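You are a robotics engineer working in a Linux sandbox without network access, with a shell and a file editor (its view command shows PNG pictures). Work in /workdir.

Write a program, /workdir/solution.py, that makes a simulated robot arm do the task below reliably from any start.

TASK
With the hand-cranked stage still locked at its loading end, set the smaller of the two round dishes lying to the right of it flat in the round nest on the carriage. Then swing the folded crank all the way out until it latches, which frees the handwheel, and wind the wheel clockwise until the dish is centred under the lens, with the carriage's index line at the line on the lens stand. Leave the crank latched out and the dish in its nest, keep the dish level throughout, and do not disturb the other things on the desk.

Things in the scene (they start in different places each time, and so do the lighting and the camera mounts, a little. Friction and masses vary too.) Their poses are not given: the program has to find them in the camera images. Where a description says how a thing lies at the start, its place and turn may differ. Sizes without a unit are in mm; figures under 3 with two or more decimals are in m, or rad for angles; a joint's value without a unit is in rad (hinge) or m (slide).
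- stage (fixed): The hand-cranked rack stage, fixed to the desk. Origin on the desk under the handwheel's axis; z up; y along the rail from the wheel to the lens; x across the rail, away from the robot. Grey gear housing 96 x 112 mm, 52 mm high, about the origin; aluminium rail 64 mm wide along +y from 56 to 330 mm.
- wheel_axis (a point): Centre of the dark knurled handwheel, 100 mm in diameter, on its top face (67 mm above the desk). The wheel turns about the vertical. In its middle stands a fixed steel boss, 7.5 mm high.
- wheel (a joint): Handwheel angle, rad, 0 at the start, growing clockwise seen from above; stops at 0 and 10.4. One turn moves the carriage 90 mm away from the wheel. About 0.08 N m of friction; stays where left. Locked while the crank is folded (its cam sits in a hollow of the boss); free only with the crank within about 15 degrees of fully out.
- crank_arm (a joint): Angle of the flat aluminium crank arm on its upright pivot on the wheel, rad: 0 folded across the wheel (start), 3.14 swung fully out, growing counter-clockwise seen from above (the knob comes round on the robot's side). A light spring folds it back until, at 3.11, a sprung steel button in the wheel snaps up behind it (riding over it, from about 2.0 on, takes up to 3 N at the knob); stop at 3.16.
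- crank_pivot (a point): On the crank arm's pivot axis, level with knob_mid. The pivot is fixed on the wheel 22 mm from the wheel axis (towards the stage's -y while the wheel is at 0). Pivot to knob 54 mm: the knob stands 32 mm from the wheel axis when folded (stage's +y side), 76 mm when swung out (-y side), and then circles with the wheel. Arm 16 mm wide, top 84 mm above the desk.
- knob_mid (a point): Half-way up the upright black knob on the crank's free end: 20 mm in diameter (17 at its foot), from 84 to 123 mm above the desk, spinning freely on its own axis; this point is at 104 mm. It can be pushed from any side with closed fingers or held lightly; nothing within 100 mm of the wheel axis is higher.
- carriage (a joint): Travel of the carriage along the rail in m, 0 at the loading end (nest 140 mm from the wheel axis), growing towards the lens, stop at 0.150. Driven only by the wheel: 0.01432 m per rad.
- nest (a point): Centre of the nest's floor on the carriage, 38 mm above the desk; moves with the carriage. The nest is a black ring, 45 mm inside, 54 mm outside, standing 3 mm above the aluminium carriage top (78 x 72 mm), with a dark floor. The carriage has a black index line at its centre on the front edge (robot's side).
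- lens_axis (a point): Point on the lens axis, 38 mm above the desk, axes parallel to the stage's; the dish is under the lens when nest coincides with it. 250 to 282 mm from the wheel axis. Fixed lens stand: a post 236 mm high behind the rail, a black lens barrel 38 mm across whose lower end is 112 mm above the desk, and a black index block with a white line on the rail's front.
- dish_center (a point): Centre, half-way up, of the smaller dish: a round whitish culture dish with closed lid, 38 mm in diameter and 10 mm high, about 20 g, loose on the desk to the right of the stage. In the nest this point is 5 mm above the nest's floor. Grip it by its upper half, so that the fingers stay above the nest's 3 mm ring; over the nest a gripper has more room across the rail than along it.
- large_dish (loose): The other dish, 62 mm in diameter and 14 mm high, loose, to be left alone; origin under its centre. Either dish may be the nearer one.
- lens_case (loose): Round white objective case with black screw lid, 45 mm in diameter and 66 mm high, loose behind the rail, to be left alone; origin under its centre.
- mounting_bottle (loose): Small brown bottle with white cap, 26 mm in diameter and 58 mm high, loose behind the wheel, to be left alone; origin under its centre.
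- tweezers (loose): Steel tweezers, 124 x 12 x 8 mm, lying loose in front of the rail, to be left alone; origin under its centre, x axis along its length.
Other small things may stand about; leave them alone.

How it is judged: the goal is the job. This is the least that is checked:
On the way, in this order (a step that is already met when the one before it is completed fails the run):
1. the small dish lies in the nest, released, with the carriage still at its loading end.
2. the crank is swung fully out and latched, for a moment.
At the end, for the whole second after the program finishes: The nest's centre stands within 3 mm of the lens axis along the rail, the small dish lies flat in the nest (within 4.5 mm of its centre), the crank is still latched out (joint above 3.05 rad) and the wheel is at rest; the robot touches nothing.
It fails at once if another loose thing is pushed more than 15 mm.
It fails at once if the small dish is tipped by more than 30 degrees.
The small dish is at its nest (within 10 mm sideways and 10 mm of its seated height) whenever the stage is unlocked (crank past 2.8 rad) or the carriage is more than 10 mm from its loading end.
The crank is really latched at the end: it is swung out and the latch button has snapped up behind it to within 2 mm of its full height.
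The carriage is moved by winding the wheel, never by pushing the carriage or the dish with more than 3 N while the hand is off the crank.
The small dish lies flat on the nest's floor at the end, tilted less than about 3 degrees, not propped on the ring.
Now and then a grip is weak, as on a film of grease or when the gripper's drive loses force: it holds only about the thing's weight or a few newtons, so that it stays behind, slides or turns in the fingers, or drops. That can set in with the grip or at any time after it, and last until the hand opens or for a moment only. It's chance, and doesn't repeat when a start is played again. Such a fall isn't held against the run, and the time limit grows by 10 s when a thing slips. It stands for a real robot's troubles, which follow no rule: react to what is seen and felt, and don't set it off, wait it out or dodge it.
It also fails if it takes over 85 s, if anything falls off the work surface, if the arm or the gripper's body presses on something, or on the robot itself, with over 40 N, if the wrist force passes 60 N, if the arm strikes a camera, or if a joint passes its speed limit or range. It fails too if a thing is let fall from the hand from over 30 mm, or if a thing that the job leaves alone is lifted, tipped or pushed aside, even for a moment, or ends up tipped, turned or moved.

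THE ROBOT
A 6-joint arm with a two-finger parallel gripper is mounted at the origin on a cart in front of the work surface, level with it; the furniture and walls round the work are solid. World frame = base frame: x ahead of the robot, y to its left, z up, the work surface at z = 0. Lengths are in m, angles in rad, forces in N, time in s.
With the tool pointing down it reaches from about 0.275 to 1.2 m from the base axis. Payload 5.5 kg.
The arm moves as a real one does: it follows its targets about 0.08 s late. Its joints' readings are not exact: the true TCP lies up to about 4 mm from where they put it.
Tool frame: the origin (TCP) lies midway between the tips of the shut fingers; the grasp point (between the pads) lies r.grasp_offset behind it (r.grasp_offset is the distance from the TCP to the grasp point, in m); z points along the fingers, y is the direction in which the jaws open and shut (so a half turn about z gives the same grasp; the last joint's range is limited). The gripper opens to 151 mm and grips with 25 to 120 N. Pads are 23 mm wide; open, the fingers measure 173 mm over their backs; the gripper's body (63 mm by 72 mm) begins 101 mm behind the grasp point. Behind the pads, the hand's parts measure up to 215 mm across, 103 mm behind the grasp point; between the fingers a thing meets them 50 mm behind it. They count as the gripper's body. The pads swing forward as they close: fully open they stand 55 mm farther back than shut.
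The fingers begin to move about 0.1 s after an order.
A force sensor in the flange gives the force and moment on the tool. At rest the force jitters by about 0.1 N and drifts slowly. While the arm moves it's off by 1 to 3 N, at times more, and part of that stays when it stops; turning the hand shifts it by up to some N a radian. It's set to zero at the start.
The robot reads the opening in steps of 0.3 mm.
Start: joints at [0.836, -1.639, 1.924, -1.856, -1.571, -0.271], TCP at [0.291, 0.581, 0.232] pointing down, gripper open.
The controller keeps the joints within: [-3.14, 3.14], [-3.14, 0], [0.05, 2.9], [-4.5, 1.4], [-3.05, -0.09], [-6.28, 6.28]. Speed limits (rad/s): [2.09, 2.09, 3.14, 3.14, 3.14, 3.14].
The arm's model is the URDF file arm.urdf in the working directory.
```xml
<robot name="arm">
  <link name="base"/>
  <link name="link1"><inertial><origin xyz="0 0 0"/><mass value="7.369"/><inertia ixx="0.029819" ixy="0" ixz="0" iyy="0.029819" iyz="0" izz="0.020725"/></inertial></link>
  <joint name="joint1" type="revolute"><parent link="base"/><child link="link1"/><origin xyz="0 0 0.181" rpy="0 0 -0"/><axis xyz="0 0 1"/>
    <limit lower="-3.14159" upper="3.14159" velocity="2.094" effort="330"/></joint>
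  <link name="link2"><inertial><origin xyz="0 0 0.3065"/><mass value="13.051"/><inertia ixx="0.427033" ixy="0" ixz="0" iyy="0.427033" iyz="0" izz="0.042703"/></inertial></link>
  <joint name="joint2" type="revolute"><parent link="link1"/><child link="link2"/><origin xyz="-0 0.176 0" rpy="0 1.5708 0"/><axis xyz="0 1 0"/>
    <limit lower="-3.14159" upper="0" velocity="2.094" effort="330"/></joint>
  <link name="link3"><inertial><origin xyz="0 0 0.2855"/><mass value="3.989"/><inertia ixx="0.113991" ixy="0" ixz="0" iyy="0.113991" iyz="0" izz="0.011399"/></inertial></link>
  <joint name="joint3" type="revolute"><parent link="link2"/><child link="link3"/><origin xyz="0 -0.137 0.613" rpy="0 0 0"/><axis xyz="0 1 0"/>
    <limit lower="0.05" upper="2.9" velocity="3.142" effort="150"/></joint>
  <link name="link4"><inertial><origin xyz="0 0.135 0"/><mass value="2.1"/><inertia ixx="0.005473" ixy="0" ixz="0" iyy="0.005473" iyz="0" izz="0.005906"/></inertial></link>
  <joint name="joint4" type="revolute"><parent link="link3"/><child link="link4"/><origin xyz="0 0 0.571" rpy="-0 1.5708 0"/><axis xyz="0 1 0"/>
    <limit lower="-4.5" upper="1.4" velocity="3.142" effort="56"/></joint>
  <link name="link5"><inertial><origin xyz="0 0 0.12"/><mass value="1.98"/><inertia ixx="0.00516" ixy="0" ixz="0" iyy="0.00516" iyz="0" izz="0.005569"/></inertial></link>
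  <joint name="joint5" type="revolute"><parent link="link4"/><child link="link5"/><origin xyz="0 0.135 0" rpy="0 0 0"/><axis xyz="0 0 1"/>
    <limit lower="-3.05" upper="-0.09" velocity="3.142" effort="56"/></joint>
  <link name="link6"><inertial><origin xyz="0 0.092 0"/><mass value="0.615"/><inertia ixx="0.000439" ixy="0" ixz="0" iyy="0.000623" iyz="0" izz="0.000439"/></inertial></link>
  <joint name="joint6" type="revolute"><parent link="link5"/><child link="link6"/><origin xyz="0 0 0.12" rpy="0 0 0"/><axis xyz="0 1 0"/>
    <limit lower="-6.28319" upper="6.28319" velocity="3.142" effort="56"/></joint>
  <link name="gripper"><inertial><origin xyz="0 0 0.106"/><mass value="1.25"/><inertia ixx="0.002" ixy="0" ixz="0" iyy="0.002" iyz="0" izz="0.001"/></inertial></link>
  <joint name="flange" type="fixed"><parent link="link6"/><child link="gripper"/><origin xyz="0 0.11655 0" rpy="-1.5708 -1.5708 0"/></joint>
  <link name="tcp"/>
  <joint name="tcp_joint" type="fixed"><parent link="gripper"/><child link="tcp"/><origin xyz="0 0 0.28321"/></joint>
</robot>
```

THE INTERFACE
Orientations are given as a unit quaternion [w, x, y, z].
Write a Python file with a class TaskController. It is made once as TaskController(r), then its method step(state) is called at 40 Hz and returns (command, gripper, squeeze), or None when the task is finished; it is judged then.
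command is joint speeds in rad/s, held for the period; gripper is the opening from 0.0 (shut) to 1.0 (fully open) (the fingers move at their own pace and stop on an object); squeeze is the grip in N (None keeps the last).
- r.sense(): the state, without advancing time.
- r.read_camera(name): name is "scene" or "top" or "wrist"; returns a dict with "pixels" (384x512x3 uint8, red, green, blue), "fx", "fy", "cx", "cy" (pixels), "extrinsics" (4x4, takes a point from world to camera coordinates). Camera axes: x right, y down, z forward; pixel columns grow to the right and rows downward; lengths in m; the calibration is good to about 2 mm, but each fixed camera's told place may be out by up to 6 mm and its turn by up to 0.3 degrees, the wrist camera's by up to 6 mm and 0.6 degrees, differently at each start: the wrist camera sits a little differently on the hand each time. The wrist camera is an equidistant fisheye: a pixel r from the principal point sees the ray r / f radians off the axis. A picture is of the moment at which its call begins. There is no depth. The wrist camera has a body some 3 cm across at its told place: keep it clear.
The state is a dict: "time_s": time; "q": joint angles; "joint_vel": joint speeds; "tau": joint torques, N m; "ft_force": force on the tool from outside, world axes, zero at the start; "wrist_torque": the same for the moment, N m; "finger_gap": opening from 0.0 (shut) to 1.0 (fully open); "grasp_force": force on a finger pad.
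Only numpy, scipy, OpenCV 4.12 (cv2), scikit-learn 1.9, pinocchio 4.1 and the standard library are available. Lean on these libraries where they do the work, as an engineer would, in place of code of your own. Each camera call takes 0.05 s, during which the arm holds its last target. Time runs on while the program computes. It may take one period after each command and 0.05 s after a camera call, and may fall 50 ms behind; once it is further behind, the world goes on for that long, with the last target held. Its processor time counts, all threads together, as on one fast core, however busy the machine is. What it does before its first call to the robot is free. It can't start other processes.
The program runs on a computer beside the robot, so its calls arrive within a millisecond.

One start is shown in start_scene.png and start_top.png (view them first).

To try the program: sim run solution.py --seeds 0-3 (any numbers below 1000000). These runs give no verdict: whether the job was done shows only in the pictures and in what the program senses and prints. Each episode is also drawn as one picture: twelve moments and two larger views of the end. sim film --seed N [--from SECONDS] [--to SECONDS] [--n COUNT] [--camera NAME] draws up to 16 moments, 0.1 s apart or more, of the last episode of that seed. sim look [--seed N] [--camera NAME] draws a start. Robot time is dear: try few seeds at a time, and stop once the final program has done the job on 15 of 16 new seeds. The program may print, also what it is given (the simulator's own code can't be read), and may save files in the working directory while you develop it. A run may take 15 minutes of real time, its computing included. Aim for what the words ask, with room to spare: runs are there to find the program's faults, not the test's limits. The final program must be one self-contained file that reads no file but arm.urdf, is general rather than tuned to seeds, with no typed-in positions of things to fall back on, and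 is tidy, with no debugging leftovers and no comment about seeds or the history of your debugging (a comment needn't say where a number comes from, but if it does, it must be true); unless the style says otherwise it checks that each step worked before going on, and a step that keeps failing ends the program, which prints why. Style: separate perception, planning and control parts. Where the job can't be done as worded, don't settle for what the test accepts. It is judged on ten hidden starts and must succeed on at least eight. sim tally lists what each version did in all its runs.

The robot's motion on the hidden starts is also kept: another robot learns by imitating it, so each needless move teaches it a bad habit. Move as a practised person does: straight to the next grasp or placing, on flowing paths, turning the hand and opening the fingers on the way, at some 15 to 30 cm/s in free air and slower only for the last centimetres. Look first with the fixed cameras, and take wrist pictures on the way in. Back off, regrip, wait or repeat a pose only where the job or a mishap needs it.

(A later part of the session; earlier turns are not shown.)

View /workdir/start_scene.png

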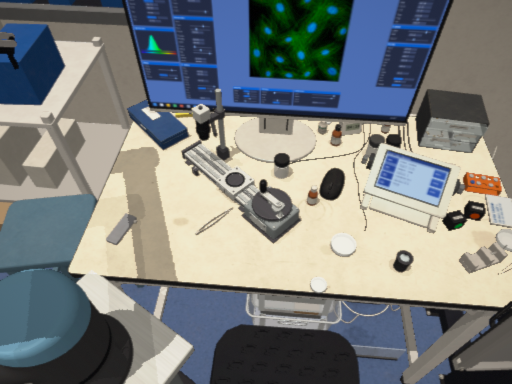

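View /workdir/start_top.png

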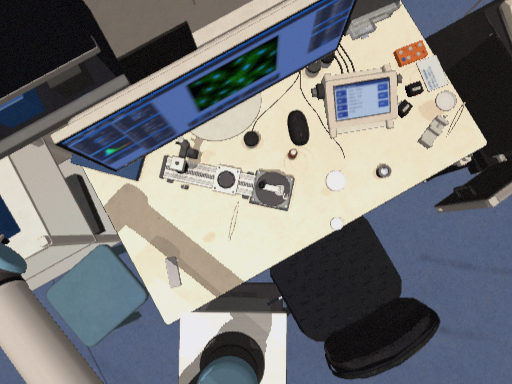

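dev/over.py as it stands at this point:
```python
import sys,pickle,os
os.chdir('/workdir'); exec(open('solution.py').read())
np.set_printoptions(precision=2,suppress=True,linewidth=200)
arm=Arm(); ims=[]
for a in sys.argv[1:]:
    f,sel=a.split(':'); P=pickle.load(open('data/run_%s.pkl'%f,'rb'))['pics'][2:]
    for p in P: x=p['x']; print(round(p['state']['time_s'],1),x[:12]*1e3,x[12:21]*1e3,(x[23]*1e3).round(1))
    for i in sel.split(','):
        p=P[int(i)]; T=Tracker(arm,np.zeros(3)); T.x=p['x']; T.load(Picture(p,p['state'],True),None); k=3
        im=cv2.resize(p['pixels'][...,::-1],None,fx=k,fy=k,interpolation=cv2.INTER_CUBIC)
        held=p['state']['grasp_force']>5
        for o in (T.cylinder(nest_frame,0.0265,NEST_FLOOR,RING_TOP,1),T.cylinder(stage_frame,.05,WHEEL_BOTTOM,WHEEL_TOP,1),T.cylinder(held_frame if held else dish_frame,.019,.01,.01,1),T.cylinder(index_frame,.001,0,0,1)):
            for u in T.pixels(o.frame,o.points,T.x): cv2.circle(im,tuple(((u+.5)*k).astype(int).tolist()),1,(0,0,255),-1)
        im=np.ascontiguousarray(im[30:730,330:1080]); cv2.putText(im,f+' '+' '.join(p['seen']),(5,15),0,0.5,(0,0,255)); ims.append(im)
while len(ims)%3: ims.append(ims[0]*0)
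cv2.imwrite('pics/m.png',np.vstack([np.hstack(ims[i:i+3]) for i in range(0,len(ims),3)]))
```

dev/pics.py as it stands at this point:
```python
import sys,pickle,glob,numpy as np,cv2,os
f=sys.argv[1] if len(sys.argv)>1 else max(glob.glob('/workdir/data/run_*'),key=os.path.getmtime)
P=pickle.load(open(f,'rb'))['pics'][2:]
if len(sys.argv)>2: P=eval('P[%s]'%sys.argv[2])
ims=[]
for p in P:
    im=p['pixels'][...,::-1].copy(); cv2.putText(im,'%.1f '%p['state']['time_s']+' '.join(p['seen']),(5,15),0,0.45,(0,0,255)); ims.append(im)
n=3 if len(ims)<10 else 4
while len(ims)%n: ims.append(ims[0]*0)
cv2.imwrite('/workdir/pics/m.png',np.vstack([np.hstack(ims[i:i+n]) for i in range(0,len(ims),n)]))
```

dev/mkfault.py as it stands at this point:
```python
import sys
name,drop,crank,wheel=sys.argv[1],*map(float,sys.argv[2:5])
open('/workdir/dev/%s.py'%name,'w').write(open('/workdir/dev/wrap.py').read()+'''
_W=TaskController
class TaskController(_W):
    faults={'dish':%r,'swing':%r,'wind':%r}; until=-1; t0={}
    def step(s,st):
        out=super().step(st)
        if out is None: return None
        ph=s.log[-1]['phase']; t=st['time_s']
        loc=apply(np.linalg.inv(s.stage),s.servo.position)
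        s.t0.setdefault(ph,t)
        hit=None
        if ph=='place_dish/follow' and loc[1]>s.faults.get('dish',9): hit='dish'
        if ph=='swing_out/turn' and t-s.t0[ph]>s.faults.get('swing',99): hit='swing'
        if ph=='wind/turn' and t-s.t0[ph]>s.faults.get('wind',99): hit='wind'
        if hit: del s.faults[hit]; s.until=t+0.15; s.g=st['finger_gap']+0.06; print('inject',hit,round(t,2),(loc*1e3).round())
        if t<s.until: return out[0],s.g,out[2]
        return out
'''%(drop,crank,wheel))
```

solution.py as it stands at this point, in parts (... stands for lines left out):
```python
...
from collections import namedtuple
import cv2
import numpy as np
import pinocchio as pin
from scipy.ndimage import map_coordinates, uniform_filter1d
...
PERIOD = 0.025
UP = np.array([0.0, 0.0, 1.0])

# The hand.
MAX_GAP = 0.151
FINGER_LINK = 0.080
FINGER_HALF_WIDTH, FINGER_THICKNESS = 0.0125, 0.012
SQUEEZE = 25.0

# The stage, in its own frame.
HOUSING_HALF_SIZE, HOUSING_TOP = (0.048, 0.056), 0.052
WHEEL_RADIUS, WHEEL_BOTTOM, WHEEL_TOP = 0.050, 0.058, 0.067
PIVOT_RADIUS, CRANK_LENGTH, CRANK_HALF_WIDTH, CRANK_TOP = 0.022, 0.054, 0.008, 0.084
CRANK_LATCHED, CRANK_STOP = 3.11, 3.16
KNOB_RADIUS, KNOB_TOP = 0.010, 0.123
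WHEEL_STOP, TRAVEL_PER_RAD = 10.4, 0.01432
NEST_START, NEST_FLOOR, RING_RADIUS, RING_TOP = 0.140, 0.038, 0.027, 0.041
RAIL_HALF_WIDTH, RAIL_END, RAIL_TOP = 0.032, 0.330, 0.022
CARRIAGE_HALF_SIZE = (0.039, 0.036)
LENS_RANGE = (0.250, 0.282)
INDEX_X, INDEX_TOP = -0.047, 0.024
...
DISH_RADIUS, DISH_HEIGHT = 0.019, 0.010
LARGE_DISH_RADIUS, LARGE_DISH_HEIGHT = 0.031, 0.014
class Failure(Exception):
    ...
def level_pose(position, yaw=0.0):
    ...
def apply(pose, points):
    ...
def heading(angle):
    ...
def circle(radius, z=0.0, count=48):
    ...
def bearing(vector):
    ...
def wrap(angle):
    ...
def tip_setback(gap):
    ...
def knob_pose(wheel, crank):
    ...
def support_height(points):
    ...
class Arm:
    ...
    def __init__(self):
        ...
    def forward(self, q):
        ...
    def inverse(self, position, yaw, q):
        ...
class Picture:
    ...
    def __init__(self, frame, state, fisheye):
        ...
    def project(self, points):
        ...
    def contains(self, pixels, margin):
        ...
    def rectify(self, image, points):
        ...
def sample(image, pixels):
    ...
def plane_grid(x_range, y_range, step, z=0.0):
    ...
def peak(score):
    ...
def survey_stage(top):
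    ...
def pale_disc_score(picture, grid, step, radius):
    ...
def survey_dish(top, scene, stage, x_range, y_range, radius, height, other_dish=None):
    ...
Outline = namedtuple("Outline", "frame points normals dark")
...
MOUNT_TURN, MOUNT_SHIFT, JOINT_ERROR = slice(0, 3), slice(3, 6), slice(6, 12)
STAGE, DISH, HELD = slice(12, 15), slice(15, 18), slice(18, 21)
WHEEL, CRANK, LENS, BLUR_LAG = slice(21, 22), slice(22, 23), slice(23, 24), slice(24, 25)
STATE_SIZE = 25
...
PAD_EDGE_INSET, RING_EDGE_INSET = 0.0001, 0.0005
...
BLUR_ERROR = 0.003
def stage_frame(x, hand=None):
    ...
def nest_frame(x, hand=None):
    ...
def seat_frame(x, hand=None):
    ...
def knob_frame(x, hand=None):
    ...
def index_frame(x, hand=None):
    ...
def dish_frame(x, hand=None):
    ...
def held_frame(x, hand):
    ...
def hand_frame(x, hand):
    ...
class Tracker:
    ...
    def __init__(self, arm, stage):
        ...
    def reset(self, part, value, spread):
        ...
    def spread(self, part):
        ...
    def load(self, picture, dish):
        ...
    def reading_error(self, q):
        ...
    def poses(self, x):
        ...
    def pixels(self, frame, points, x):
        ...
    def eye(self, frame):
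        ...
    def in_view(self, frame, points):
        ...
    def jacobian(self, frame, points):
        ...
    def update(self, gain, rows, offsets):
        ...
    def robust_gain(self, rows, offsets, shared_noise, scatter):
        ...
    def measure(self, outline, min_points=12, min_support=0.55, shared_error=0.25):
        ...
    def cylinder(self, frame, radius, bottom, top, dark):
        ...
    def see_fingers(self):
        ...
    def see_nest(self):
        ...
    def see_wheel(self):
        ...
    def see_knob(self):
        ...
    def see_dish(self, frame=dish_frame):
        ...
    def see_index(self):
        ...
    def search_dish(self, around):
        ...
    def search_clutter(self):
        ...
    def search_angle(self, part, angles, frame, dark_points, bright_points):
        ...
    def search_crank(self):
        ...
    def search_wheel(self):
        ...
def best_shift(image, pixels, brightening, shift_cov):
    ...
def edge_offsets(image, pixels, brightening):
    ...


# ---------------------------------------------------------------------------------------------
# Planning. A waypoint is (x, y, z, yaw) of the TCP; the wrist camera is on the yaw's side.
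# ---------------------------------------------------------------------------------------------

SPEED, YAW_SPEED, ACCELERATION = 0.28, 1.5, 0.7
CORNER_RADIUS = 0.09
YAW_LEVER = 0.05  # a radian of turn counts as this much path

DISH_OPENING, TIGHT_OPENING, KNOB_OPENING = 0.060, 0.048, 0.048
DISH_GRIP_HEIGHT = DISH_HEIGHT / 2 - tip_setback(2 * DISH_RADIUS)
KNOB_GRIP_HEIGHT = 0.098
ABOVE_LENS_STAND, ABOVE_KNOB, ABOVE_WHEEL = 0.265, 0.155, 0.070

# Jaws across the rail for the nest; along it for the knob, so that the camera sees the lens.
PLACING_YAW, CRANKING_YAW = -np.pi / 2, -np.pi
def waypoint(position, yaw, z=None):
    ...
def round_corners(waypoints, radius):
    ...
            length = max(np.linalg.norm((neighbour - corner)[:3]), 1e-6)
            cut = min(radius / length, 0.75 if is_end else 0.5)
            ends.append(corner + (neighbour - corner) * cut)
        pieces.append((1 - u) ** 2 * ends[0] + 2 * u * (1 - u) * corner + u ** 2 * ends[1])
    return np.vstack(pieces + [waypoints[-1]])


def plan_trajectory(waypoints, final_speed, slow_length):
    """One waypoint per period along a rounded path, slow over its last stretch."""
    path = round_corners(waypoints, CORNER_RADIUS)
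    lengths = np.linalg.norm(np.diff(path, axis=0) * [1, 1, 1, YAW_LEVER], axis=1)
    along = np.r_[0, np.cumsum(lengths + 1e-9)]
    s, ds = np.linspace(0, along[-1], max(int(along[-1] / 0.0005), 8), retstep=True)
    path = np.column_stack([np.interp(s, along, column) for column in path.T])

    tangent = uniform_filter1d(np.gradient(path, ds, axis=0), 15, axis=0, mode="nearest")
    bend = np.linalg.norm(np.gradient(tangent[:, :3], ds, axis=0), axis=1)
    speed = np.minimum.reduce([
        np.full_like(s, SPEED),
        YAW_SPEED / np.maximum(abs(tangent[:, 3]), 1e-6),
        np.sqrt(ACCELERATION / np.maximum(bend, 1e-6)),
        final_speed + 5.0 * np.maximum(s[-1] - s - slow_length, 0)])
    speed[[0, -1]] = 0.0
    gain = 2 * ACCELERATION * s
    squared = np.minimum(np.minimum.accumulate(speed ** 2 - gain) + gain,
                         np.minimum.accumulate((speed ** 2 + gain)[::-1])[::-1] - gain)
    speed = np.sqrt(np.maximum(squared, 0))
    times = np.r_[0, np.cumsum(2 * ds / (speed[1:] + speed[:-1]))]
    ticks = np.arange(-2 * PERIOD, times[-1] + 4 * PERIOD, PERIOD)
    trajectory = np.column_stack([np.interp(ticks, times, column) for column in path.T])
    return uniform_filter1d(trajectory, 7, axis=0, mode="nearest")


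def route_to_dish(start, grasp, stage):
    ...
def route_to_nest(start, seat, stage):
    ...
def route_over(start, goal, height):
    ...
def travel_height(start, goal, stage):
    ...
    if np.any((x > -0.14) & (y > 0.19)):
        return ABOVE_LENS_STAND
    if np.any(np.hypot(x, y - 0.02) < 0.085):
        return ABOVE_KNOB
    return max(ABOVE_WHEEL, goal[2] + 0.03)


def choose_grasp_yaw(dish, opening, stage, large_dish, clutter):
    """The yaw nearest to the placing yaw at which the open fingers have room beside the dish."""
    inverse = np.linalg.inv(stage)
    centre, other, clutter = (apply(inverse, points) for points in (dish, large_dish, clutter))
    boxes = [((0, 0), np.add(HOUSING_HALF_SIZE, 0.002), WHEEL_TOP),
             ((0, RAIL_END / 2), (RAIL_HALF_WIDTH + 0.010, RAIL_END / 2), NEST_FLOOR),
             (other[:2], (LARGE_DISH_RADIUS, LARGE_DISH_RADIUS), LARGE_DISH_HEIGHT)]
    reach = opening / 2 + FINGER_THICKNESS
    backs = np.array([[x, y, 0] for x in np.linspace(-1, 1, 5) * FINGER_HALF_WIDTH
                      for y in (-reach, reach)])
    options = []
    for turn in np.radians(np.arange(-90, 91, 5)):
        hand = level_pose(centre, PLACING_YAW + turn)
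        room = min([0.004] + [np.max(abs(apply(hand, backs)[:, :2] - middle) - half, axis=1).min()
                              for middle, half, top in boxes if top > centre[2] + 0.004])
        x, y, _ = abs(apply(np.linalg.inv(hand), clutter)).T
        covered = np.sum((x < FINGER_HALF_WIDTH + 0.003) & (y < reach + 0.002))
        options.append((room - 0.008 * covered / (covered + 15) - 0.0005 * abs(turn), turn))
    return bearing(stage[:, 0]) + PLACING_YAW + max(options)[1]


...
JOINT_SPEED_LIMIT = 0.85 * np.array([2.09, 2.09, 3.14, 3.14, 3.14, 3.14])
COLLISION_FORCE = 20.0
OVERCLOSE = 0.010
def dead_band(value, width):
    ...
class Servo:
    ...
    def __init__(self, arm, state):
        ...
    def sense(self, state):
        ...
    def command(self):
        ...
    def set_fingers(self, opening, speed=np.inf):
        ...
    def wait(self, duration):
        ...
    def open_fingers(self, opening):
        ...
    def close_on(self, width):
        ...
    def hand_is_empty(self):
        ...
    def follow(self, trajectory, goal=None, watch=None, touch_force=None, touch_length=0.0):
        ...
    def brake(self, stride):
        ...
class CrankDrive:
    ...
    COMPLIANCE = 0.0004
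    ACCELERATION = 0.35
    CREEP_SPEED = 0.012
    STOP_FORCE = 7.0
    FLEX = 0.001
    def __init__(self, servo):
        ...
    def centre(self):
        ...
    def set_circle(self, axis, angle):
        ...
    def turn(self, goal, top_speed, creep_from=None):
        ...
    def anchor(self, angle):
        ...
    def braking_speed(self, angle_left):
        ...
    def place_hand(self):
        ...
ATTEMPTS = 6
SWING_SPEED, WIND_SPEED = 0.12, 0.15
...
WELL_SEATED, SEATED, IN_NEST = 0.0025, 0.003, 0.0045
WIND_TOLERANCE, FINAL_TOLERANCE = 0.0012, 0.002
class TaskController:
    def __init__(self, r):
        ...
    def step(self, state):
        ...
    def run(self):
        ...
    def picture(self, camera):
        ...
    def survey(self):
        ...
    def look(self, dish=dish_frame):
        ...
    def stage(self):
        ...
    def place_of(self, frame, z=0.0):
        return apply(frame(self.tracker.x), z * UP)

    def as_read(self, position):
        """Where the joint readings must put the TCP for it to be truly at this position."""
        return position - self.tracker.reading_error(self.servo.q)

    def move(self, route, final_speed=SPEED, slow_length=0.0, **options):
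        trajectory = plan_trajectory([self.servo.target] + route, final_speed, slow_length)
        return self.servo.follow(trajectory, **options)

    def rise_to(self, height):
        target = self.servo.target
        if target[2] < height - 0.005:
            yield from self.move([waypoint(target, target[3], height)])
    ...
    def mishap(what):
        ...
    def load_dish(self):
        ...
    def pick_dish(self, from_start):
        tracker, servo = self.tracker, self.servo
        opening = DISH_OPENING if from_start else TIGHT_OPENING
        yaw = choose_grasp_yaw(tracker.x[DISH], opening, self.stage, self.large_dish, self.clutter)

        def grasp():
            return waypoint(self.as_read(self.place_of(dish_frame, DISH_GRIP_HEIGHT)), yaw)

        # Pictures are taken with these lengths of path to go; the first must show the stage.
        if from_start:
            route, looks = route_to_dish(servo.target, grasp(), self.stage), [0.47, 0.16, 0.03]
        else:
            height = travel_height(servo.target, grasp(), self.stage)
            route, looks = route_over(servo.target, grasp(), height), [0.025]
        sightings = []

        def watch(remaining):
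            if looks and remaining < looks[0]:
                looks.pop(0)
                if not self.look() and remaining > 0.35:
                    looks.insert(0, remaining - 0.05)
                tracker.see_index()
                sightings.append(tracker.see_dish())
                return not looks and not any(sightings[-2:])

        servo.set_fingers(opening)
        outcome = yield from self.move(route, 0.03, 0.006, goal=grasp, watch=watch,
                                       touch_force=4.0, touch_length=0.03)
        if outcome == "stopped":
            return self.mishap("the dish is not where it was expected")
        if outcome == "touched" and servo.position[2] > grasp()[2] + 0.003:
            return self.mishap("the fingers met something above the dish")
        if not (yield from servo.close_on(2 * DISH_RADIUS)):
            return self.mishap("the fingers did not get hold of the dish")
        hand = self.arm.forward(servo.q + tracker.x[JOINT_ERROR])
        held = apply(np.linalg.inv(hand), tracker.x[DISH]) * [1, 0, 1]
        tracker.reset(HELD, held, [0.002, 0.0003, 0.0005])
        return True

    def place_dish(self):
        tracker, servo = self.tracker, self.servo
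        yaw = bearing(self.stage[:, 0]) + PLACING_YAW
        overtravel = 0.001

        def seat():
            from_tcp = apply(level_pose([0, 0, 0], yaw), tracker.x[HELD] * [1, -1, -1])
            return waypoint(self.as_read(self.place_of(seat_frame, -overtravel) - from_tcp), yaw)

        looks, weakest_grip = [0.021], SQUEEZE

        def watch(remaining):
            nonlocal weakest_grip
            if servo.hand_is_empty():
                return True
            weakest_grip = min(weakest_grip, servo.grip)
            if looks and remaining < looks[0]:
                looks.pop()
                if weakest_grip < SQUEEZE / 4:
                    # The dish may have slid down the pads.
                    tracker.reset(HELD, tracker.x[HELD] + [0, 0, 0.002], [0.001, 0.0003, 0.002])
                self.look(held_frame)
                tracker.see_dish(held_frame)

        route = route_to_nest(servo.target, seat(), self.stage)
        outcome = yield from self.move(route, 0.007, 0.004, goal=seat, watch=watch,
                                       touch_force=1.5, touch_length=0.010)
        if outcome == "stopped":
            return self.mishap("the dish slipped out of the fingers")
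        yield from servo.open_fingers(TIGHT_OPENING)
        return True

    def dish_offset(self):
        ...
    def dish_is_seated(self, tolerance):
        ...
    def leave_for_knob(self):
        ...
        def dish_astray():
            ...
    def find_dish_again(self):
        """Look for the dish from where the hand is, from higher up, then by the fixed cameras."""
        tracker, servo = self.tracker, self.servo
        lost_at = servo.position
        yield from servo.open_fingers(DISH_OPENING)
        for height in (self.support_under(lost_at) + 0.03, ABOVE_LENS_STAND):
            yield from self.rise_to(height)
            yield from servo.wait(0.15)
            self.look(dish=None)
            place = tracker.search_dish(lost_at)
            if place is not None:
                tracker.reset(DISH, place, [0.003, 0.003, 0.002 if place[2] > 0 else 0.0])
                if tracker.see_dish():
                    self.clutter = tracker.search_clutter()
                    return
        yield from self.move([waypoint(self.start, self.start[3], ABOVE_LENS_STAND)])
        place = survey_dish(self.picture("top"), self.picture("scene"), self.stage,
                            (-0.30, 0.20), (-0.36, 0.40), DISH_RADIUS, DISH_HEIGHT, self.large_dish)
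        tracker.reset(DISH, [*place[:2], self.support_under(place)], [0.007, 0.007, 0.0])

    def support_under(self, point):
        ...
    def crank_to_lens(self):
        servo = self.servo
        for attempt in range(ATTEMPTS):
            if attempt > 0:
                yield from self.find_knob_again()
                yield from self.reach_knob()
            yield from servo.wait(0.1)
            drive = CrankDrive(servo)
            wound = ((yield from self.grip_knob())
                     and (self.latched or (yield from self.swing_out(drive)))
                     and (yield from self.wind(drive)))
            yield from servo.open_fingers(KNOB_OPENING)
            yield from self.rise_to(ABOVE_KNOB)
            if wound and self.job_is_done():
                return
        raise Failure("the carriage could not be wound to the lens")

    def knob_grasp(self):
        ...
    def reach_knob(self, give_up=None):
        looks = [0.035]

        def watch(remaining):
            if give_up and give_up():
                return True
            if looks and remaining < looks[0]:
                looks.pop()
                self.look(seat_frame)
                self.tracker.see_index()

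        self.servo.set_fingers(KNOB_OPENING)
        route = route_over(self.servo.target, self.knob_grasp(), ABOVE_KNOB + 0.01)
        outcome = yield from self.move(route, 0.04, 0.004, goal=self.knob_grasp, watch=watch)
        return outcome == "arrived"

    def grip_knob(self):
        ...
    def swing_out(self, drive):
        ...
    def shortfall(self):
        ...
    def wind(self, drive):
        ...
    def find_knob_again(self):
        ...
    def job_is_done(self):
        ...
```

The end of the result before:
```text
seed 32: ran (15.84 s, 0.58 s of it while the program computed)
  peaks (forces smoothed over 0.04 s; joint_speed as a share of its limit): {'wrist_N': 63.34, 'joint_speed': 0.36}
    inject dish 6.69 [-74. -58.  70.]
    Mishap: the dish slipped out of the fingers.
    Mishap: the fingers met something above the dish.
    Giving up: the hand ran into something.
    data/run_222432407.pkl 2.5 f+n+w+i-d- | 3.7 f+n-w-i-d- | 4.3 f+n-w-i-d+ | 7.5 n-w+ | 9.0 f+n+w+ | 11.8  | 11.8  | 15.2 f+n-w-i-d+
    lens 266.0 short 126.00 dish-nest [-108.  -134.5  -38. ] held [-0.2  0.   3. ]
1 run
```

```bash
cd /workdir; sim film --seed 32 --from 14.8 --to 15.8 --n 4 --camera wrist; python3 -c "
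import pickle
R=pickle.load(open('data/run_222432407.pkl','rb'))
for p in R['pics'][-4:]: print(p.get('x',[0]*20)[12:18])
for l in R['log'][-30:]:
    print('%.3f'%l['time_s'],(l['pos']*1e3).round(1),(l['target']*1e3).round(1),'gap %.1f grip %.1f'%(l['finger_gap']*151,l['grasp_force']),l['ft_force'].round(1),l['phase'])"; ls -t pics | head -1; python3 dev/over.py 222432407:7 2>&1 | tail -1;  python3 dev/pics.py data/run_222432407.pkl 5:
```

View /workdir/pics/m.png

```text
picture: /workdir/pics/part_1_32.png
[ 0.48755837 -0.08596846 -0.07680938  0.54358495 -0.24975872  0.        ]
[0, 0, 0, 0, 0, 0]
[0, 0, 0, 0, 0, 0]
[ 0.48764194 -0.08586154 -0.07605277  0.39027956 -0.0808105   0.        ]
15.058 [385.6 -52.7  59.2] [  387.1   -64.6    43.1 -1621.4] gap 48.1 grip 0.0 [-0.3  0.5 -0. ] pick_dish/follow
15.083 [386.1 -56.3  55.2] [  387.4   -66.4    39.2 -1629.1] gap 48.1 grip 0.0 [-0.4  0.3  0.6] pick_dish/follow
15.108 [386.6 -59.4  51.2] [  387.6   -67.8    35.3 -1635.2] gap 48.1 grip 0.0 [-0.8  0.6  1.1] pick_dish/follow
15.133 [386.9 -62.1  47.1] [  387.7   -68.9    31.7 -1639.7] gap 48.1 grip 0.0 [-0.2  1.4  1.8] pick_dish/follow
15.158 [387.2 -64.3  43.1] [  387.8   -69.6    28.4 -1642.9] gap 48.1 grip 0.0 [0.5 1.5 0.5] pick_dish/follow
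15.183 [387.4 -66.1  39.2] [  388.    -70.8    25.4 -1645. ] gap 48.1 grip 0.0 [-0.3  2.2  1.1] pick_dish/follow
15.258 [387.4 -68.9  30.3] [  388.2   -72.1    22.8 -1646.3] gap 48.1 grip 0.0 [-0.9  2.6 -0.4] pick_dish/follow
15.283 [387.5 -69.4  28.6] [  388.4   -73.4    20.4 -1647. ] gap 48.1 grip 0.0 [0.4 3.6 1.1] pick_dish/follow
15.308 [387.7 -70.2  26.8] [  388.6   -74.6    18.3 -1647.4] gap 48.1 grip 0.0 [1.  3.5 1. ] pick_dish/follow
15.333 [388.  -71.2  24.7] [  388.8   -75.6    16.4 -1647.6] gap 48.1 grip 0.0 [0.6 3.2 0.6] pick_dish/follow
15.358 [388.3 -72.3  22.5] [  389.    -76.6    14.7 -1647.6] gap 48.1 grip 0.0 [-0.3  2.6  0.6] pick_dish/follow
15.383 [388.4 -73.5  20.4] [  389.1   -77.4    13.3 -1647.6] gap 48.1 grip 0.0 [0.4 2.8 0.1] pick_dish/follow
15.408 [388.6 -74.5  18.4] [  389.2   -78.1    12.  -1647.6] gap 48.1 grip 0.0 [0.3 2.4 0.1] pick_dish/follow
15.433 [388.7 -75.5  16.5] [  389.3   -78.7    10.9 -1647.6] gap 48.1 grip 0.0 [0.9 1.8 0.2] pick_dish/follow
15.458 [388.9 -76.4  14.8] [  389.4   -79.2     9.9 -1647.6] gap 48.1 grip 0.0 [ 0.7  1.6 -0.2] pick_dish/follow
15.483 [389.  -77.2  13.4] [  389.4   -79.6     8.9 -1647.6] gap 48.1 grip 0.0 [ 0.   1.9 -0.2] pick_dish/follow
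15.508 [389.1 -77.9  12.1] [  389.5   -79.9     8.1 -1647.6] gap 48.1 grip 0.0 [-0.6  2.  -0.1] pick_dish/follow
15.533 [389.2 -78.5  10.9] [  389.5   -80.2     7.3 -1647.6] gap 48.1 grip 0.0 [ 0.1  1.7 -0.7] pick_dish/follow
15.558 [389.3 -79.    9.9] [  389.6   -80.4     6.5 -1647.6] gap 48.1 grip 0.0 [-0.5  2.  -0.5] pick_dish/follow
15.583 [389.3 -79.5   8.9] [  389.6   -80.6     5.8 -1647.6] gap 48.1 grip 0.0 [-0.2  2.4 -0.4] pick_dish/follow
15.608 [389.4 -79.8   8.1] [  389.6   -80.7     5.  -1647.6] gap 48.1 grip 0.0 [-0.   2.3  0.2] pick_dish/follow
15.633 [389.5 -80.1   7.2] [  389.6   -80.8     4.4 -1647.6] gap 48.1 grip 1.0 [-1.4  2.6  1.8] pick_dish/follow
15.658 [389.5 -80.3   6.5] [  389.5   -80.3     6.6 -1647.6] gap 48.1 grip 6.1 [-6.6  6.6 13.4] find_dish_again/open_fingers
15.683 [389.7 -80.5   6. ] [  389.5   -80.3     6.6 -1647.6] gap 48.1 grip 15.3 [-15.8  14.1  33.5] find_dish_again/open_fingers
15.708 [389.9 -80.6   6. ] [  389.5   -80.3     6.6 -1647.6] gap 48.1 grip 18.4 [-20.5  15.6  38.3] find_dish_again/open_fingers
15.733 [389.8 -80.5   6.3] [  389.5   -80.3     6.6 -1647.6] gap 48.1 grip 13.1 [-15.7  11.5  25. ] find_dish_again/open_fingers
15.758 [389.6 -80.4   6.5] [  389.5   -80.3     6.6 -1647.6] gap 48.1 grip 8.7 [-11.    8.7  16.3] find_dish_again/open_fingers
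15.783 [389.3 -80.3   6.5] [  389.5   -80.3     6.6 -1647.6] gap 50.3 grip 18.2 [-32.4   8.6  16.1] find_dish_again/open_fingers
15.808 [388.  -80.    5.9] [  388.    -80.      5.9 -1647.6] gap 53.9 grip 31.3 [-57.6   6.1  28.4] find_dish_again/rise_to/follow
15.833 [386.6 -79.9   5.4] [  388.    -80.      5.9 -1647.6] gap 56.7 grip 39.6 [-68.8   5.9  41.1] 
part_1_32.png
KeyError: 'x'
```

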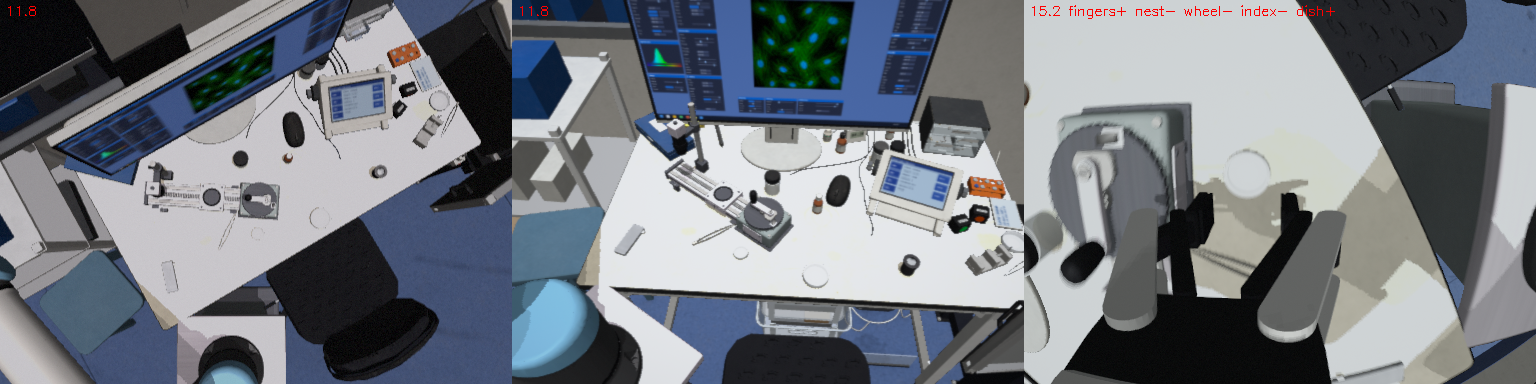

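```bash
cd /workdir; python3 - <<'E'
s=open('solution.py').read()
def rep(a,b):
    global s
    assert s.count(a)==1,a
    s=s.replace(a,b)
rep("SQUEEZE = 25.0\n","# The knuckles begin this far above the fingertips and reach this far beyond the pads' faces.\nKNUCKLE_HEIGHT, KNUCKLE_REACH, KNUCKLE_HALF_WIDTH = 0.035, 0.034, 0.030\nSQUEEZE = 25.0\n")
a=s.index("def choose_grasp_yaw"); b=s.index("# ----",a)
s=s[:a]+'''def rectangle(half_x, half_y):
    """Points on the edge of a level rectangle."""
    along = np.linspace(-1, 1, 9)
    return np.array([[half_x * a, half_y * b, 0] for u in along for side in (-1, 1)
                     for a, b in ((u, side), (side, u))])


def choose_grasp_yaw(dish, opening, stage, large_dish, clutter):
    """The yaw nearest to the placing yaw at which the open hand has room round the dish."""
    inverse = np.linalg.inv(stage)
    centre, other, clutter = (apply(inverse, points) for points in (dish, large_dish, clutter))
    boxes = [((0, 0), np.add(HOUSING_HALF_SIZE, 0.002), WHEEL_TOP),
             ((0, CRANK_LENGTH - PIVOT_RADIUS), (KNOB_RADIUS, KNOB_RADIUS), KNOB_TOP),
             ((0, RAIL_END / 2), (RAIL_HALF_WIDTH + 0.010, RAIL_END / 2), NEST_FLOOR),
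             (other[:2], (LARGE_DISH_RADIUS, LARGE_DISH_RADIUS), LARGE_DISH_HEIGHT)]
    reach, tips = opening / 2 + FINGER_THICKNESS, centre[2] + 0.004
    fingers = rectangle(FINGER_HALF_WIDTH, reach)
    knuckles = rectangle(KNUCKLE_HALF_WIDTH, opening / 2 + KNUCKLE_REACH)
    options = []
    for turn in np.radians(np.arange(-90, 91, 5)):
        hand, room = level_pose(centre, PLACING_YAW + turn), 0.004
        for middle, half, top in boxes:
            if top > tips:
                part = apply(hand, knuckles if top > tips + KNUCKLE_HEIGHT else fingers)
                room = min(room, np.max(abs(part[:, :2] - middle) - half, axis=1).min())
        x, y, _ = abs(apply(np.linalg.inv(hand), clutter)).T
        covered = np.sum((x < FINGER_HALF_WIDTH + 0.003) & (y < reach + 0.002))
        options.append((room - 0.008 * covered / (covered + 15) - 0.0005 * abs(turn), turn))
    return bearing(stage[:, 0]) + PLACING_YAW + max(options)[1]


'''+s[b:]
rep("def plan_trajectory(waypoints, final_speed, slow_length):","def plan_trajectory(waypoints, pace):")
rep("round_corners(waypoints, CORNER_RADIUS)","round_corners(waypoints, pace.corner_radius)")
rep("final_speed + 5.0 * np.maximum(s[-1] - s - slow_length, 0)","pace.final_speed + 5.0 * np.maximum(s[-1] - s - pace.slow_length, 0)")
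rep("CORNER_RADIUS = 0.09\n","")
rep("DISH_OPENING, TIGHT_OPENING, KNOB_OPENING = 0.060, 0.048, 0.048",'''# How widely a move cuts its corners, and how slowly it covers how much of its end.
Pace = namedtuple("Pace", "corner_radius final_speed slow_length")
FREE, TO_KNOB = Pace(0.09, SPEED, 0.0), Pace(0.09, 0.04, 0.004)
TO_DISH, TO_FALLEN_DISH = Pace(0.09, 0.03, 0.006), Pace(0.03, 0.015, 0.008)
TO_NEST = Pace(0.09, 0.007, 0.004)

DISH_OPENING, TIGHT_OPENING = 0.060, 0.048''')
s=s.replace("KNOB_OPENING","TIGHT_OPENING")
rep('''final_speed=SPEED, slow_length=0.0, **options):
        trajectory = plan_trajectory([self.servo.target] + route, final_speed, slow_length)
        return self.servo.follow(trajectory, **options)''','''pace=FREE, **options):
        return self.servo.follow(plan_trajectory([self.servo.target] + route, pace), **options)''')
rep("self.move(route, 0.03, 0.006, goal","self.move(route, pace, goal")
rep("self.move(route, 0.007, 0.004,","self.move(route, TO_NEST,")
rep("self.move(route, 0.04, 0.004,","self.move(route, TO_KNOB,")
rep("        opening = DISH_OPENING if from_start else TIGHT_OPENING\n","        opening, pace = (DISH_OPENING, TO_DISH) if from_start else (TIGHT_OPENING, TO_FALLEN_DISH)\n")
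rep("yield from servo.open_fingers(DISH_OPENING)","yield from servo.open_fingers(TIGHT_OPENING)")
rep("route_over(servo.target, grasp(), height), [0.025]","route_over(servo.target, grasp(), height), [0.03]")
open('solution.py','w').write(s)
E
cat > dev/t4.py <<'E'
import os; os.chdir('/workdir'); exec(open('solution.py').read()); I=np.eye(4)
def clear(tr,gap):
    k=9;w=9
    for p in tr:
        H=level_pose(p[:3],p[3]); big=apply(H,rectangle(KNUCKLE_HALF_WIDTH,gap/2+KNUCKLE_REACH))
        if p[2]+0.035<KNOB_TOP: k=min(k,np.hypot(big[:,0],big[:,1]-.032).min()-.01)
        if p[2]+0.035<WHEEL_TOP: w=min(w,np.hypot(big[:,0],big[:,1]).min()-.05)
        if p[2]-.003<WHEEL_TOP: w=min(w,np.hypot(p[0],p[1])-.05-.019)
    return round(k*1e3),round(w*1e3)
seat=np.array([0,.14,.04,-np.pi/2])
for x,y in ((.08,-.15),(.06,-.21),(-.04,-.15),(-.06,-.21),(0,-.14),(-.097,0),(-.085,-.06),(-.08,.06),(-.06,.15)):
    yaw=choose_grasp_yaw(np.array([x,y,0]),.048 if y>-.1 else .06,I,np.array([x-.11*np.sign(x+1e-3),-.18,0]),np.zeros((0,3)))
    st=np.array([x,y,.003,yaw]); print(x,y,round(np.degrees(yaw)),clear(plan_trajectory([st]+route_to_nest(st,seat,I),TO_NEST),.038))
E
python3 dev/t4.py; awk 'length>100' solution.py
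python3 dev/mkfault.py fa -0.06 99 99; python3 dev/mkfault.py fb -0.03 99 99;  sim run dev/fa.py --seeds 32 | grep -v -e drawn -e printed; sim run dev/fb.py --seeds 33-34 | grep -v -e drawn -e printed
```

```text
0.08 -0.15 -90 (14, 38)
0.06 -0.21 -90 (14, 60)
-0.04 -0.15 -90 (14, 23)
-0.06 -0.21 -90 (14, 24)
0 -0.14 -90 (14, 42)
-0.097 0 -10 (21, 15)
-0.085 -0.06 -160 (14, 18)
-0.08 0.06 -25 (36, 18)
-0.06 0.15 0 (57, 51)
seed 32: ran (26.17 s, 0.24 s of it while the program computed)
  peaks (forces smoothed over 0.04 s; joint_speed as a share of its limit): {'wrist_N': 10.96, 'joint_speed': 0.6}
    inject dish 6.54 [-74. -58.  70.]
    Mishap: the dish slipped out of the fingers.
    Done: the dish is under the lens and the crank is latched.
    data/run_222603893.pkl 2.4 f+n+w+i-d- | 3.5 f+n-w-i-d- | 4.1 f+n-w-i-d+ | 7.4 f+n-w+d+ | 8.8 f+n+w+i-d+ | 12.0 n+w+d+ | 13.6 f+n+w+d+ | 14.8 f+n+w+i+ | 23.9 n+w+i+ | 24.8 f+n+w+i+d+k+
    lens 281.8 short 0.38 dish-nest [-0.3 -0.4  0. ] held [ 0.1 -0.   2.9]
1 run
seed 33: ran (25.07 s, 0.27 s of it while the program computed)
  peaks (forces smoothed over 0.04 s; joint_speed as a share of its limit): {'wrist_N': 11.13, 'joint_speed': 0.58}
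    inject dish 6.59 [-89. -29.  70.]
    Mishap: the dish slipped out of the fingers.
    Done: the dish is under the lens and the crank is latched.
    data/run_222717875.pkl 2.5 f+n+w+i+d+ | 3.6 f+n-w-i-d+ | 4.2 f+n-w-i-d+ | 7.5 f+n-w+d+ | 8.7 f+n+w+i-d+ | 11.6 n+w+d+ | 13.3 f+n+w-d+ | 14.4 f+n+w+i+ | 22.8 n+w-i+ | 23.7 f+n+w-i+d+k+
    lens 261.6 short 0.77 dish-nest [-0.6 -0.8  0. ] held [ 0.2 -0.1  2.9]
seed 34: ran (26.71 s, 0.48 s of it while the program computed)
  peaks (forces smoothed over 0.04 s; joint_speed as a share of its limit): {'wrist_N': 10.33, 'joint_speed': 0.57}
    inject dish 6.97 [-86. -28.  70.]
    Mishap: the dish slipped out of the fingers.
    Done: the dish is under the lens and the crank is latched.
    data/run_222703592.pkl 2.6 f+n+w+i+d- | 3.8 f+n-w-i-d+ | 4.3 f+n-w-i-d+ | 7.8 f+n-w+d+ | 9.4 f+n+w+i-d+ | 12.7 n+w+d+ | 14.4 f+n+w+d+ | 15.5 f+n+w+i+ | 24.4 n+w+i+ | 25.4 f+n+w+i+d+k+
    lens 275.5 short 0.38 dish-nest [-0.2 -0.2  0. ] held [0.4 0.  2.9]
2 run
```

```bash
cd /workdir; md5sum solution.py; sim run solution.py --seeds 100-107 | grep -v -e printed;  sim run solution.py --seeds 108-115 | grep -v -e printed
```

```text
de9681fb8bc51be8ae5100ccdfa6aab0  solution.py
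seed 100: ran (21.21 s, 0.31 s of it while the program computed)
  peaks (forces smoothed over 0.04 s; joint_speed as a share of its limit): {'wrist_N': 12.82, 'joint_speed': 0.41}
    Done: the dish is under the lens and the crank is latched.
seed 101: ran (21.05 s, 0.1 s of it while the program computed)
  peaks (forces smoothed over 0.04 s; joint_speed as a share of its limit): {'wrist_N': 9.68, 'joint_speed': 0.41}
    Done: the dish is under the lens and the crank is latched.
seed 102: ran (20.97 s, 0.42 s of it while the program computed)
  peaks (forces smoothed over 0.04 s; joint_speed as a share of its limit): {'wrist_N': 9.81, 'joint_speed': 0.42}
    Done: the dish is under the lens and the crank is latched.
seed 103: ran (20.51 s, 0.26 s of it while the program computed)
  peaks (forces smoothed over 0.04 s; joint_speed as a share of its limit): {'wrist_N': 10.89, 'joint_speed': 0.41}
    Done: the dish is under the lens and the crank is latched.
seed 104: ran (21.38 s, 0.26 s of it while the program computed)
  peaks (forces smoothed over 0.04 s; joint_speed as a share of its limit): {'wrist_N': 13.43, 'joint_speed': 0.41}
    Done: the dish is under the lens and the crank is latched.
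seed 105: ran (21.02 s, 0.32 s of it while the program computed)
  peaks (forces smoothed over 0.04 s; joint_speed as a share of its limit): {'wrist_N': 10.59, 'joint_speed': 0.41}
    Done: the dish is under the lens and the crank is latched.
seed 106: ran (20.94 s, 0.27 s of it while the program computed)
  peaks (forces smoothed over 0.04 s; joint_speed as a share of its limit): {'wrist_N': 12.96, 'joint_speed': 0.4}
    Done: the dish is under the lens and the crank is latched.
seed 107: ran (24.82 s, 0.64 s of it while the program computed)
  peaks (forces smoothed over 0.04 s; joint_speed as a share of its limit): {'wrist_N': 10.8, 'joint_speed': 0.42}
    Mishap: the dish slipped out of the fingers.
    Done: the dish is under the lens and the crank is latched.
seed 100 drawn, picture: /workdir/pics/film_58_100.png
seed 101 drawn, picture: /workdir/pics/film_58_101.png
seed 102 drawn, picture: /workdir/pics/film_58_102.png
seed 103 drawn, picture: /workdir/pics/film_58_103.png
seed 104 drawn, picture: /workdir/pics/film_58_104.png
seed 105 drawn, picture: /workdir/pics/film_58_105.png
seed 106 drawn, picture: /workdir/pics/film_58_106.png
seed 107 drawn, picture: /workdir/pics/film_58_107.png
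8 run
seed 108: ran (22.39 s, 0.27 s of it while the program computed)
  peaks (forces smoothed over 0.04 s; joint_speed as a share of its limit): {'wrist_N': 11.14, 'joint_speed': 0.42}
    Done: the dish is under the lens and the crank is latched.
seed 109: ran (21.22 s, 0.27 s of it while the program computed)
  peaks (forces smoothed over 0.04 s; joint_speed as a share of its limit): {'wrist_N': 11.05, 'joint_speed': 0.41}
    Done: the dish is under the lens and the crank is latched.
seed 110: ran (21.77 s, 0.28 s of it while the program computed)
  peaks (forces smoothed over 0.04 s; joint_speed as a share of its limit): {'wrist_N': 11.27, 'joint_speed': 0.42}
    Done: the dish is under the lens and the crank is latched.
seed 111: ran (21.29 s, 0.27 s of it while the program computed)
  peaks (forces smoothed over 0.04 s; joint_speed as a share of its limit): {'wrist_N': 14.19, 'joint_speed': 0.42}
    Done: the dish is under the lens and the crank is latched.
seed 112: ran (21.09 s, 0.27 s of it while the program computed)
  peaks (forces smoothed over 0.04 s; joint_speed as a share of its limit): {'wrist_N': 11.35, 'joint_speed': 0.41}
    Done: the dish is under the lens and the crank is latched.
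seed 113: ran (21.54 s, 0.27 s of it while the program computed)
  peaks (forces smoothed over 0.04 s; joint_speed as a share of its limit): {'wrist_N': 10.33, 'joint_speed': 0.41}
    Done: the dish is under the lens and the crank is latched.
seed 114: ran (21.01 s, 0.26 s of it while the program computed)
  peaks (forces smoothed over 0.04 s; joint_speed as a share of its limit): {'wrist_N': 11.44, 'joint_speed': 0.41}
    Done: the dish is under the lens and the crank is latched.
seed 115: ran (21.9 s, 0.2 s of it while the program computed)
  peaks (forces smoothed over 0.04 s; joint_speed as a share of its limit): {'wrist_N': 11.7, 'joint_speed': 0.42}
    Done: the dish is under the lens and the crank is latched.
seed 108 drawn, picture: /workdir/pics/film_66_108.png
seed 109 drawn, picture: /workdir/pics/film_66_109.png
seed 110 drawn, picture: /workdir/pics/film_66_110.png
seed 111 drawn, picture: /workdir/pics/film_66_111.png
seed 112 drawn, picture: /workdir/pics/film_66_112.png
seed 113 drawn, picture: /workdir/pics/film_66_113.png
seed 114 drawn, picture: /workdir/pics/film_66_114.png
seed 115 drawn, picture: /workdir/pics/film_66_115.png
8 run
```

```bash
cd /workdir; python3 -c "
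import cv2,glob,numpy as np
F=[glob.glob('pics/film_*_%d.png'%s)[0] for s in range(100,116)]
ims=[cv2.resize(cv2.imread(f)[775:1035,100:600],None,fx=1,fy=1) for f in F]
cv2.imwrite('pics/m.png',np.vstack([np.hstack(ims[i:i+4]) for i in range(0,16,4)]))"; sim tally | tail -30; sim film --seed 107 --from 4.5 --to 11 --n 12 --camera wrist
```

View /workdir/pics/m.png

```text
versions 1-3: 16 runs
version 4, dev/wrap.py: 20 runs, on seeds 0-6,20-29; peak wrist force 17 N, highest fall 0 mm, largest shift of a thing to be left alone 0 mm
version 5, dev/fa.py: 1 runs, on seeds 7; peak wrist force 12 N, highest fall 40 mm, largest shift of a thing to be left alone 0 mm
version 6, dev/fb.py: 2 runs, on seeds 8; peak wrist force 45 N, highest fall 43 mm, largest shift of a thing to be left alone 11 mm
version 7, dev/fc.py: 1 runs, on seeds 9; peak wrist force 12 N, highest fall 17 mm, largest shift of a thing to be left alone 0 mm
version 8, dev/fc.py: 1 runs, on seeds 10; peak wrist force 9 N, highest fall 34 mm, largest shift of a thing to be left alone 1 mm
version 9, dev/la.py: 1 runs, on seeds 30; peak wrist force 11 N, highest fall 0 mm, largest shift of a thing to be left alone 0 mm
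version 10, dev/lb.py: 2 runs, on seeds 31; peak wrist force 12 N, highest fall 0 mm, largest shift of a thing to be left alone 0 mm
version 11, dev/lc.py: 1 runs, on seeds 31; peak wrist force 12 N, highest fall 0 mm, largest shift of a thing to be left alone 0 mm
version 12, dev/fd.py: 2 runs, on seeds 32; peak wrist force 63 N, highest fall 48 mm, largest shift of a thing to be left alone 0 mm
version 13, dev/fa.py: 1 runs, on seeds 32; peak wrist force 11 N, highest fall 48 mm, largest shift of a thing to be left alone 0 mm
version 14, dev/fb.py: 2 runs, on seeds 33-34; peak wrist force 11 N, highest fall 48 mm, largest shift of a thing to be left alone 0 mm
version 15, solution.py as it stands: 16 runs, on seeds 100-115; peak wrist force 14 N, highest fall 0 mm, largest shift of a thing to be left alone 0 mm
picture: /workdir/pics/part_2_107.png
```

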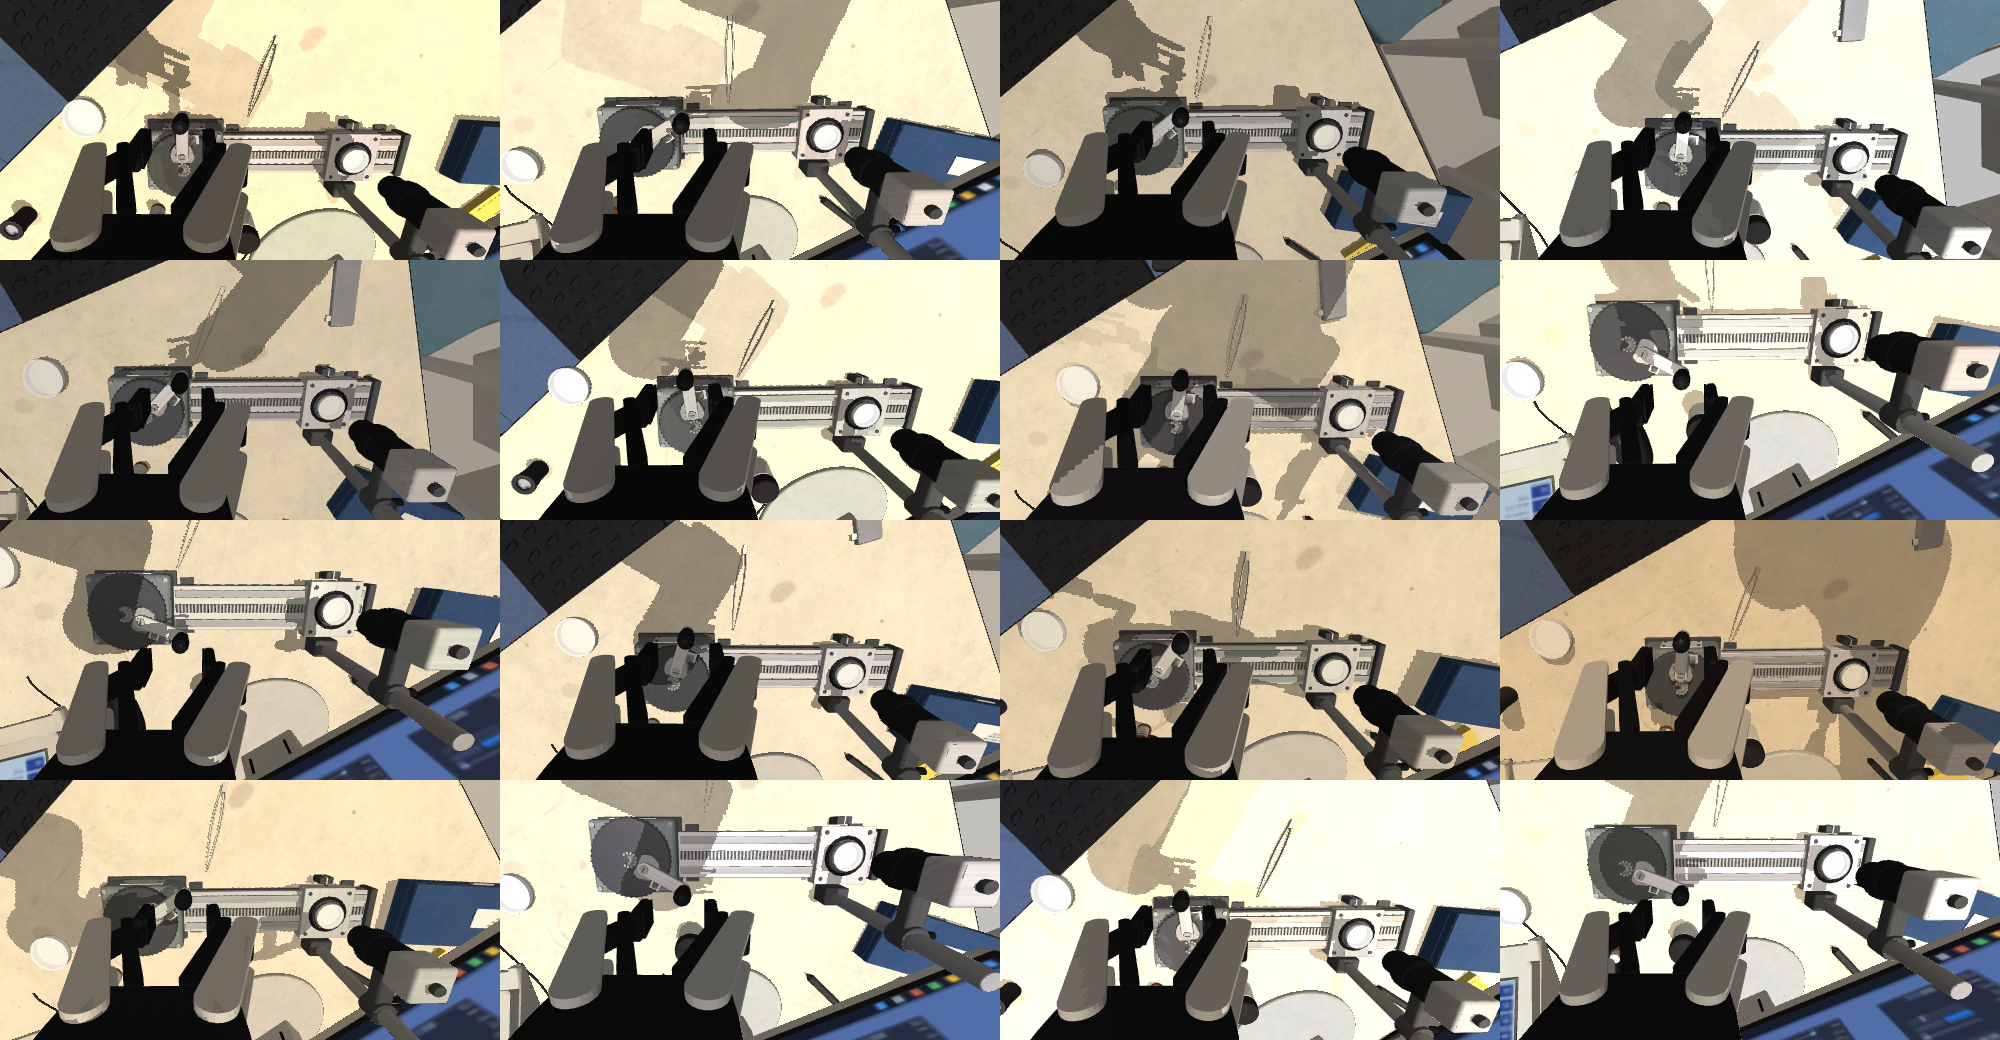

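```bash
cd /workdir; python3 - <<'E'
import re,ast
s=open('solution.py').read(); t=ast.parse(s)
names={n.name for n in ast.walk(t) if isinstance(n,(ast.FunctionDef,ast.ClassDef))}|set(re.findall(r'\b[A-Z][A-Z_]{2,}\b',s))
print('used once:',[n for n in names if len(re.findall(r'\b'+n+r'\b',s))<2])
E
grep -n -i -e seed -e todo -e 'print(' -e 'open(' solution.py; wc -l solution.py; md5sum solution.py
```

```text
used once: ['BORDER_REPLICATE', 'INTER_LINEAR', 'MORPH_CLOSE', 'TaskController', 'LOCAL_WORLD_ALIGNED', 'TM_CCOEFF_NORMED']
926:            print(f"Giving up: {failure}.")
934:        print("Done: the dish is under the lens and the crank is latched.")
982:        print(f"Mishap: {what}.")
1242 solution.py
de9681fb8bc51be8ae5100ccdfa6aab0  solution.py
```

```bash
cd /workdir; grep -E '^\s*(def|class) ' solution.py | sed 's/(.*//' | sort | uniq -d; grep -n -A1 '^# -----' solution.py | grep -v -e '-----' -e '^--$' | grep '#'
```

```text
        def watch
    def __init__
49-# Geometry and the arm's model
127-# Perception: pictures and the first survey with the fixed cameras
243-# Perception: fine tracking with the wrist camera
559-# Planning. A waypoint is (x, y, z, yaw) of the TCP; the wrist camera is on the yaw's side.
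703-# Control. Motions are generators that yield once per period; positions are as the joints read.
898-# The task
```

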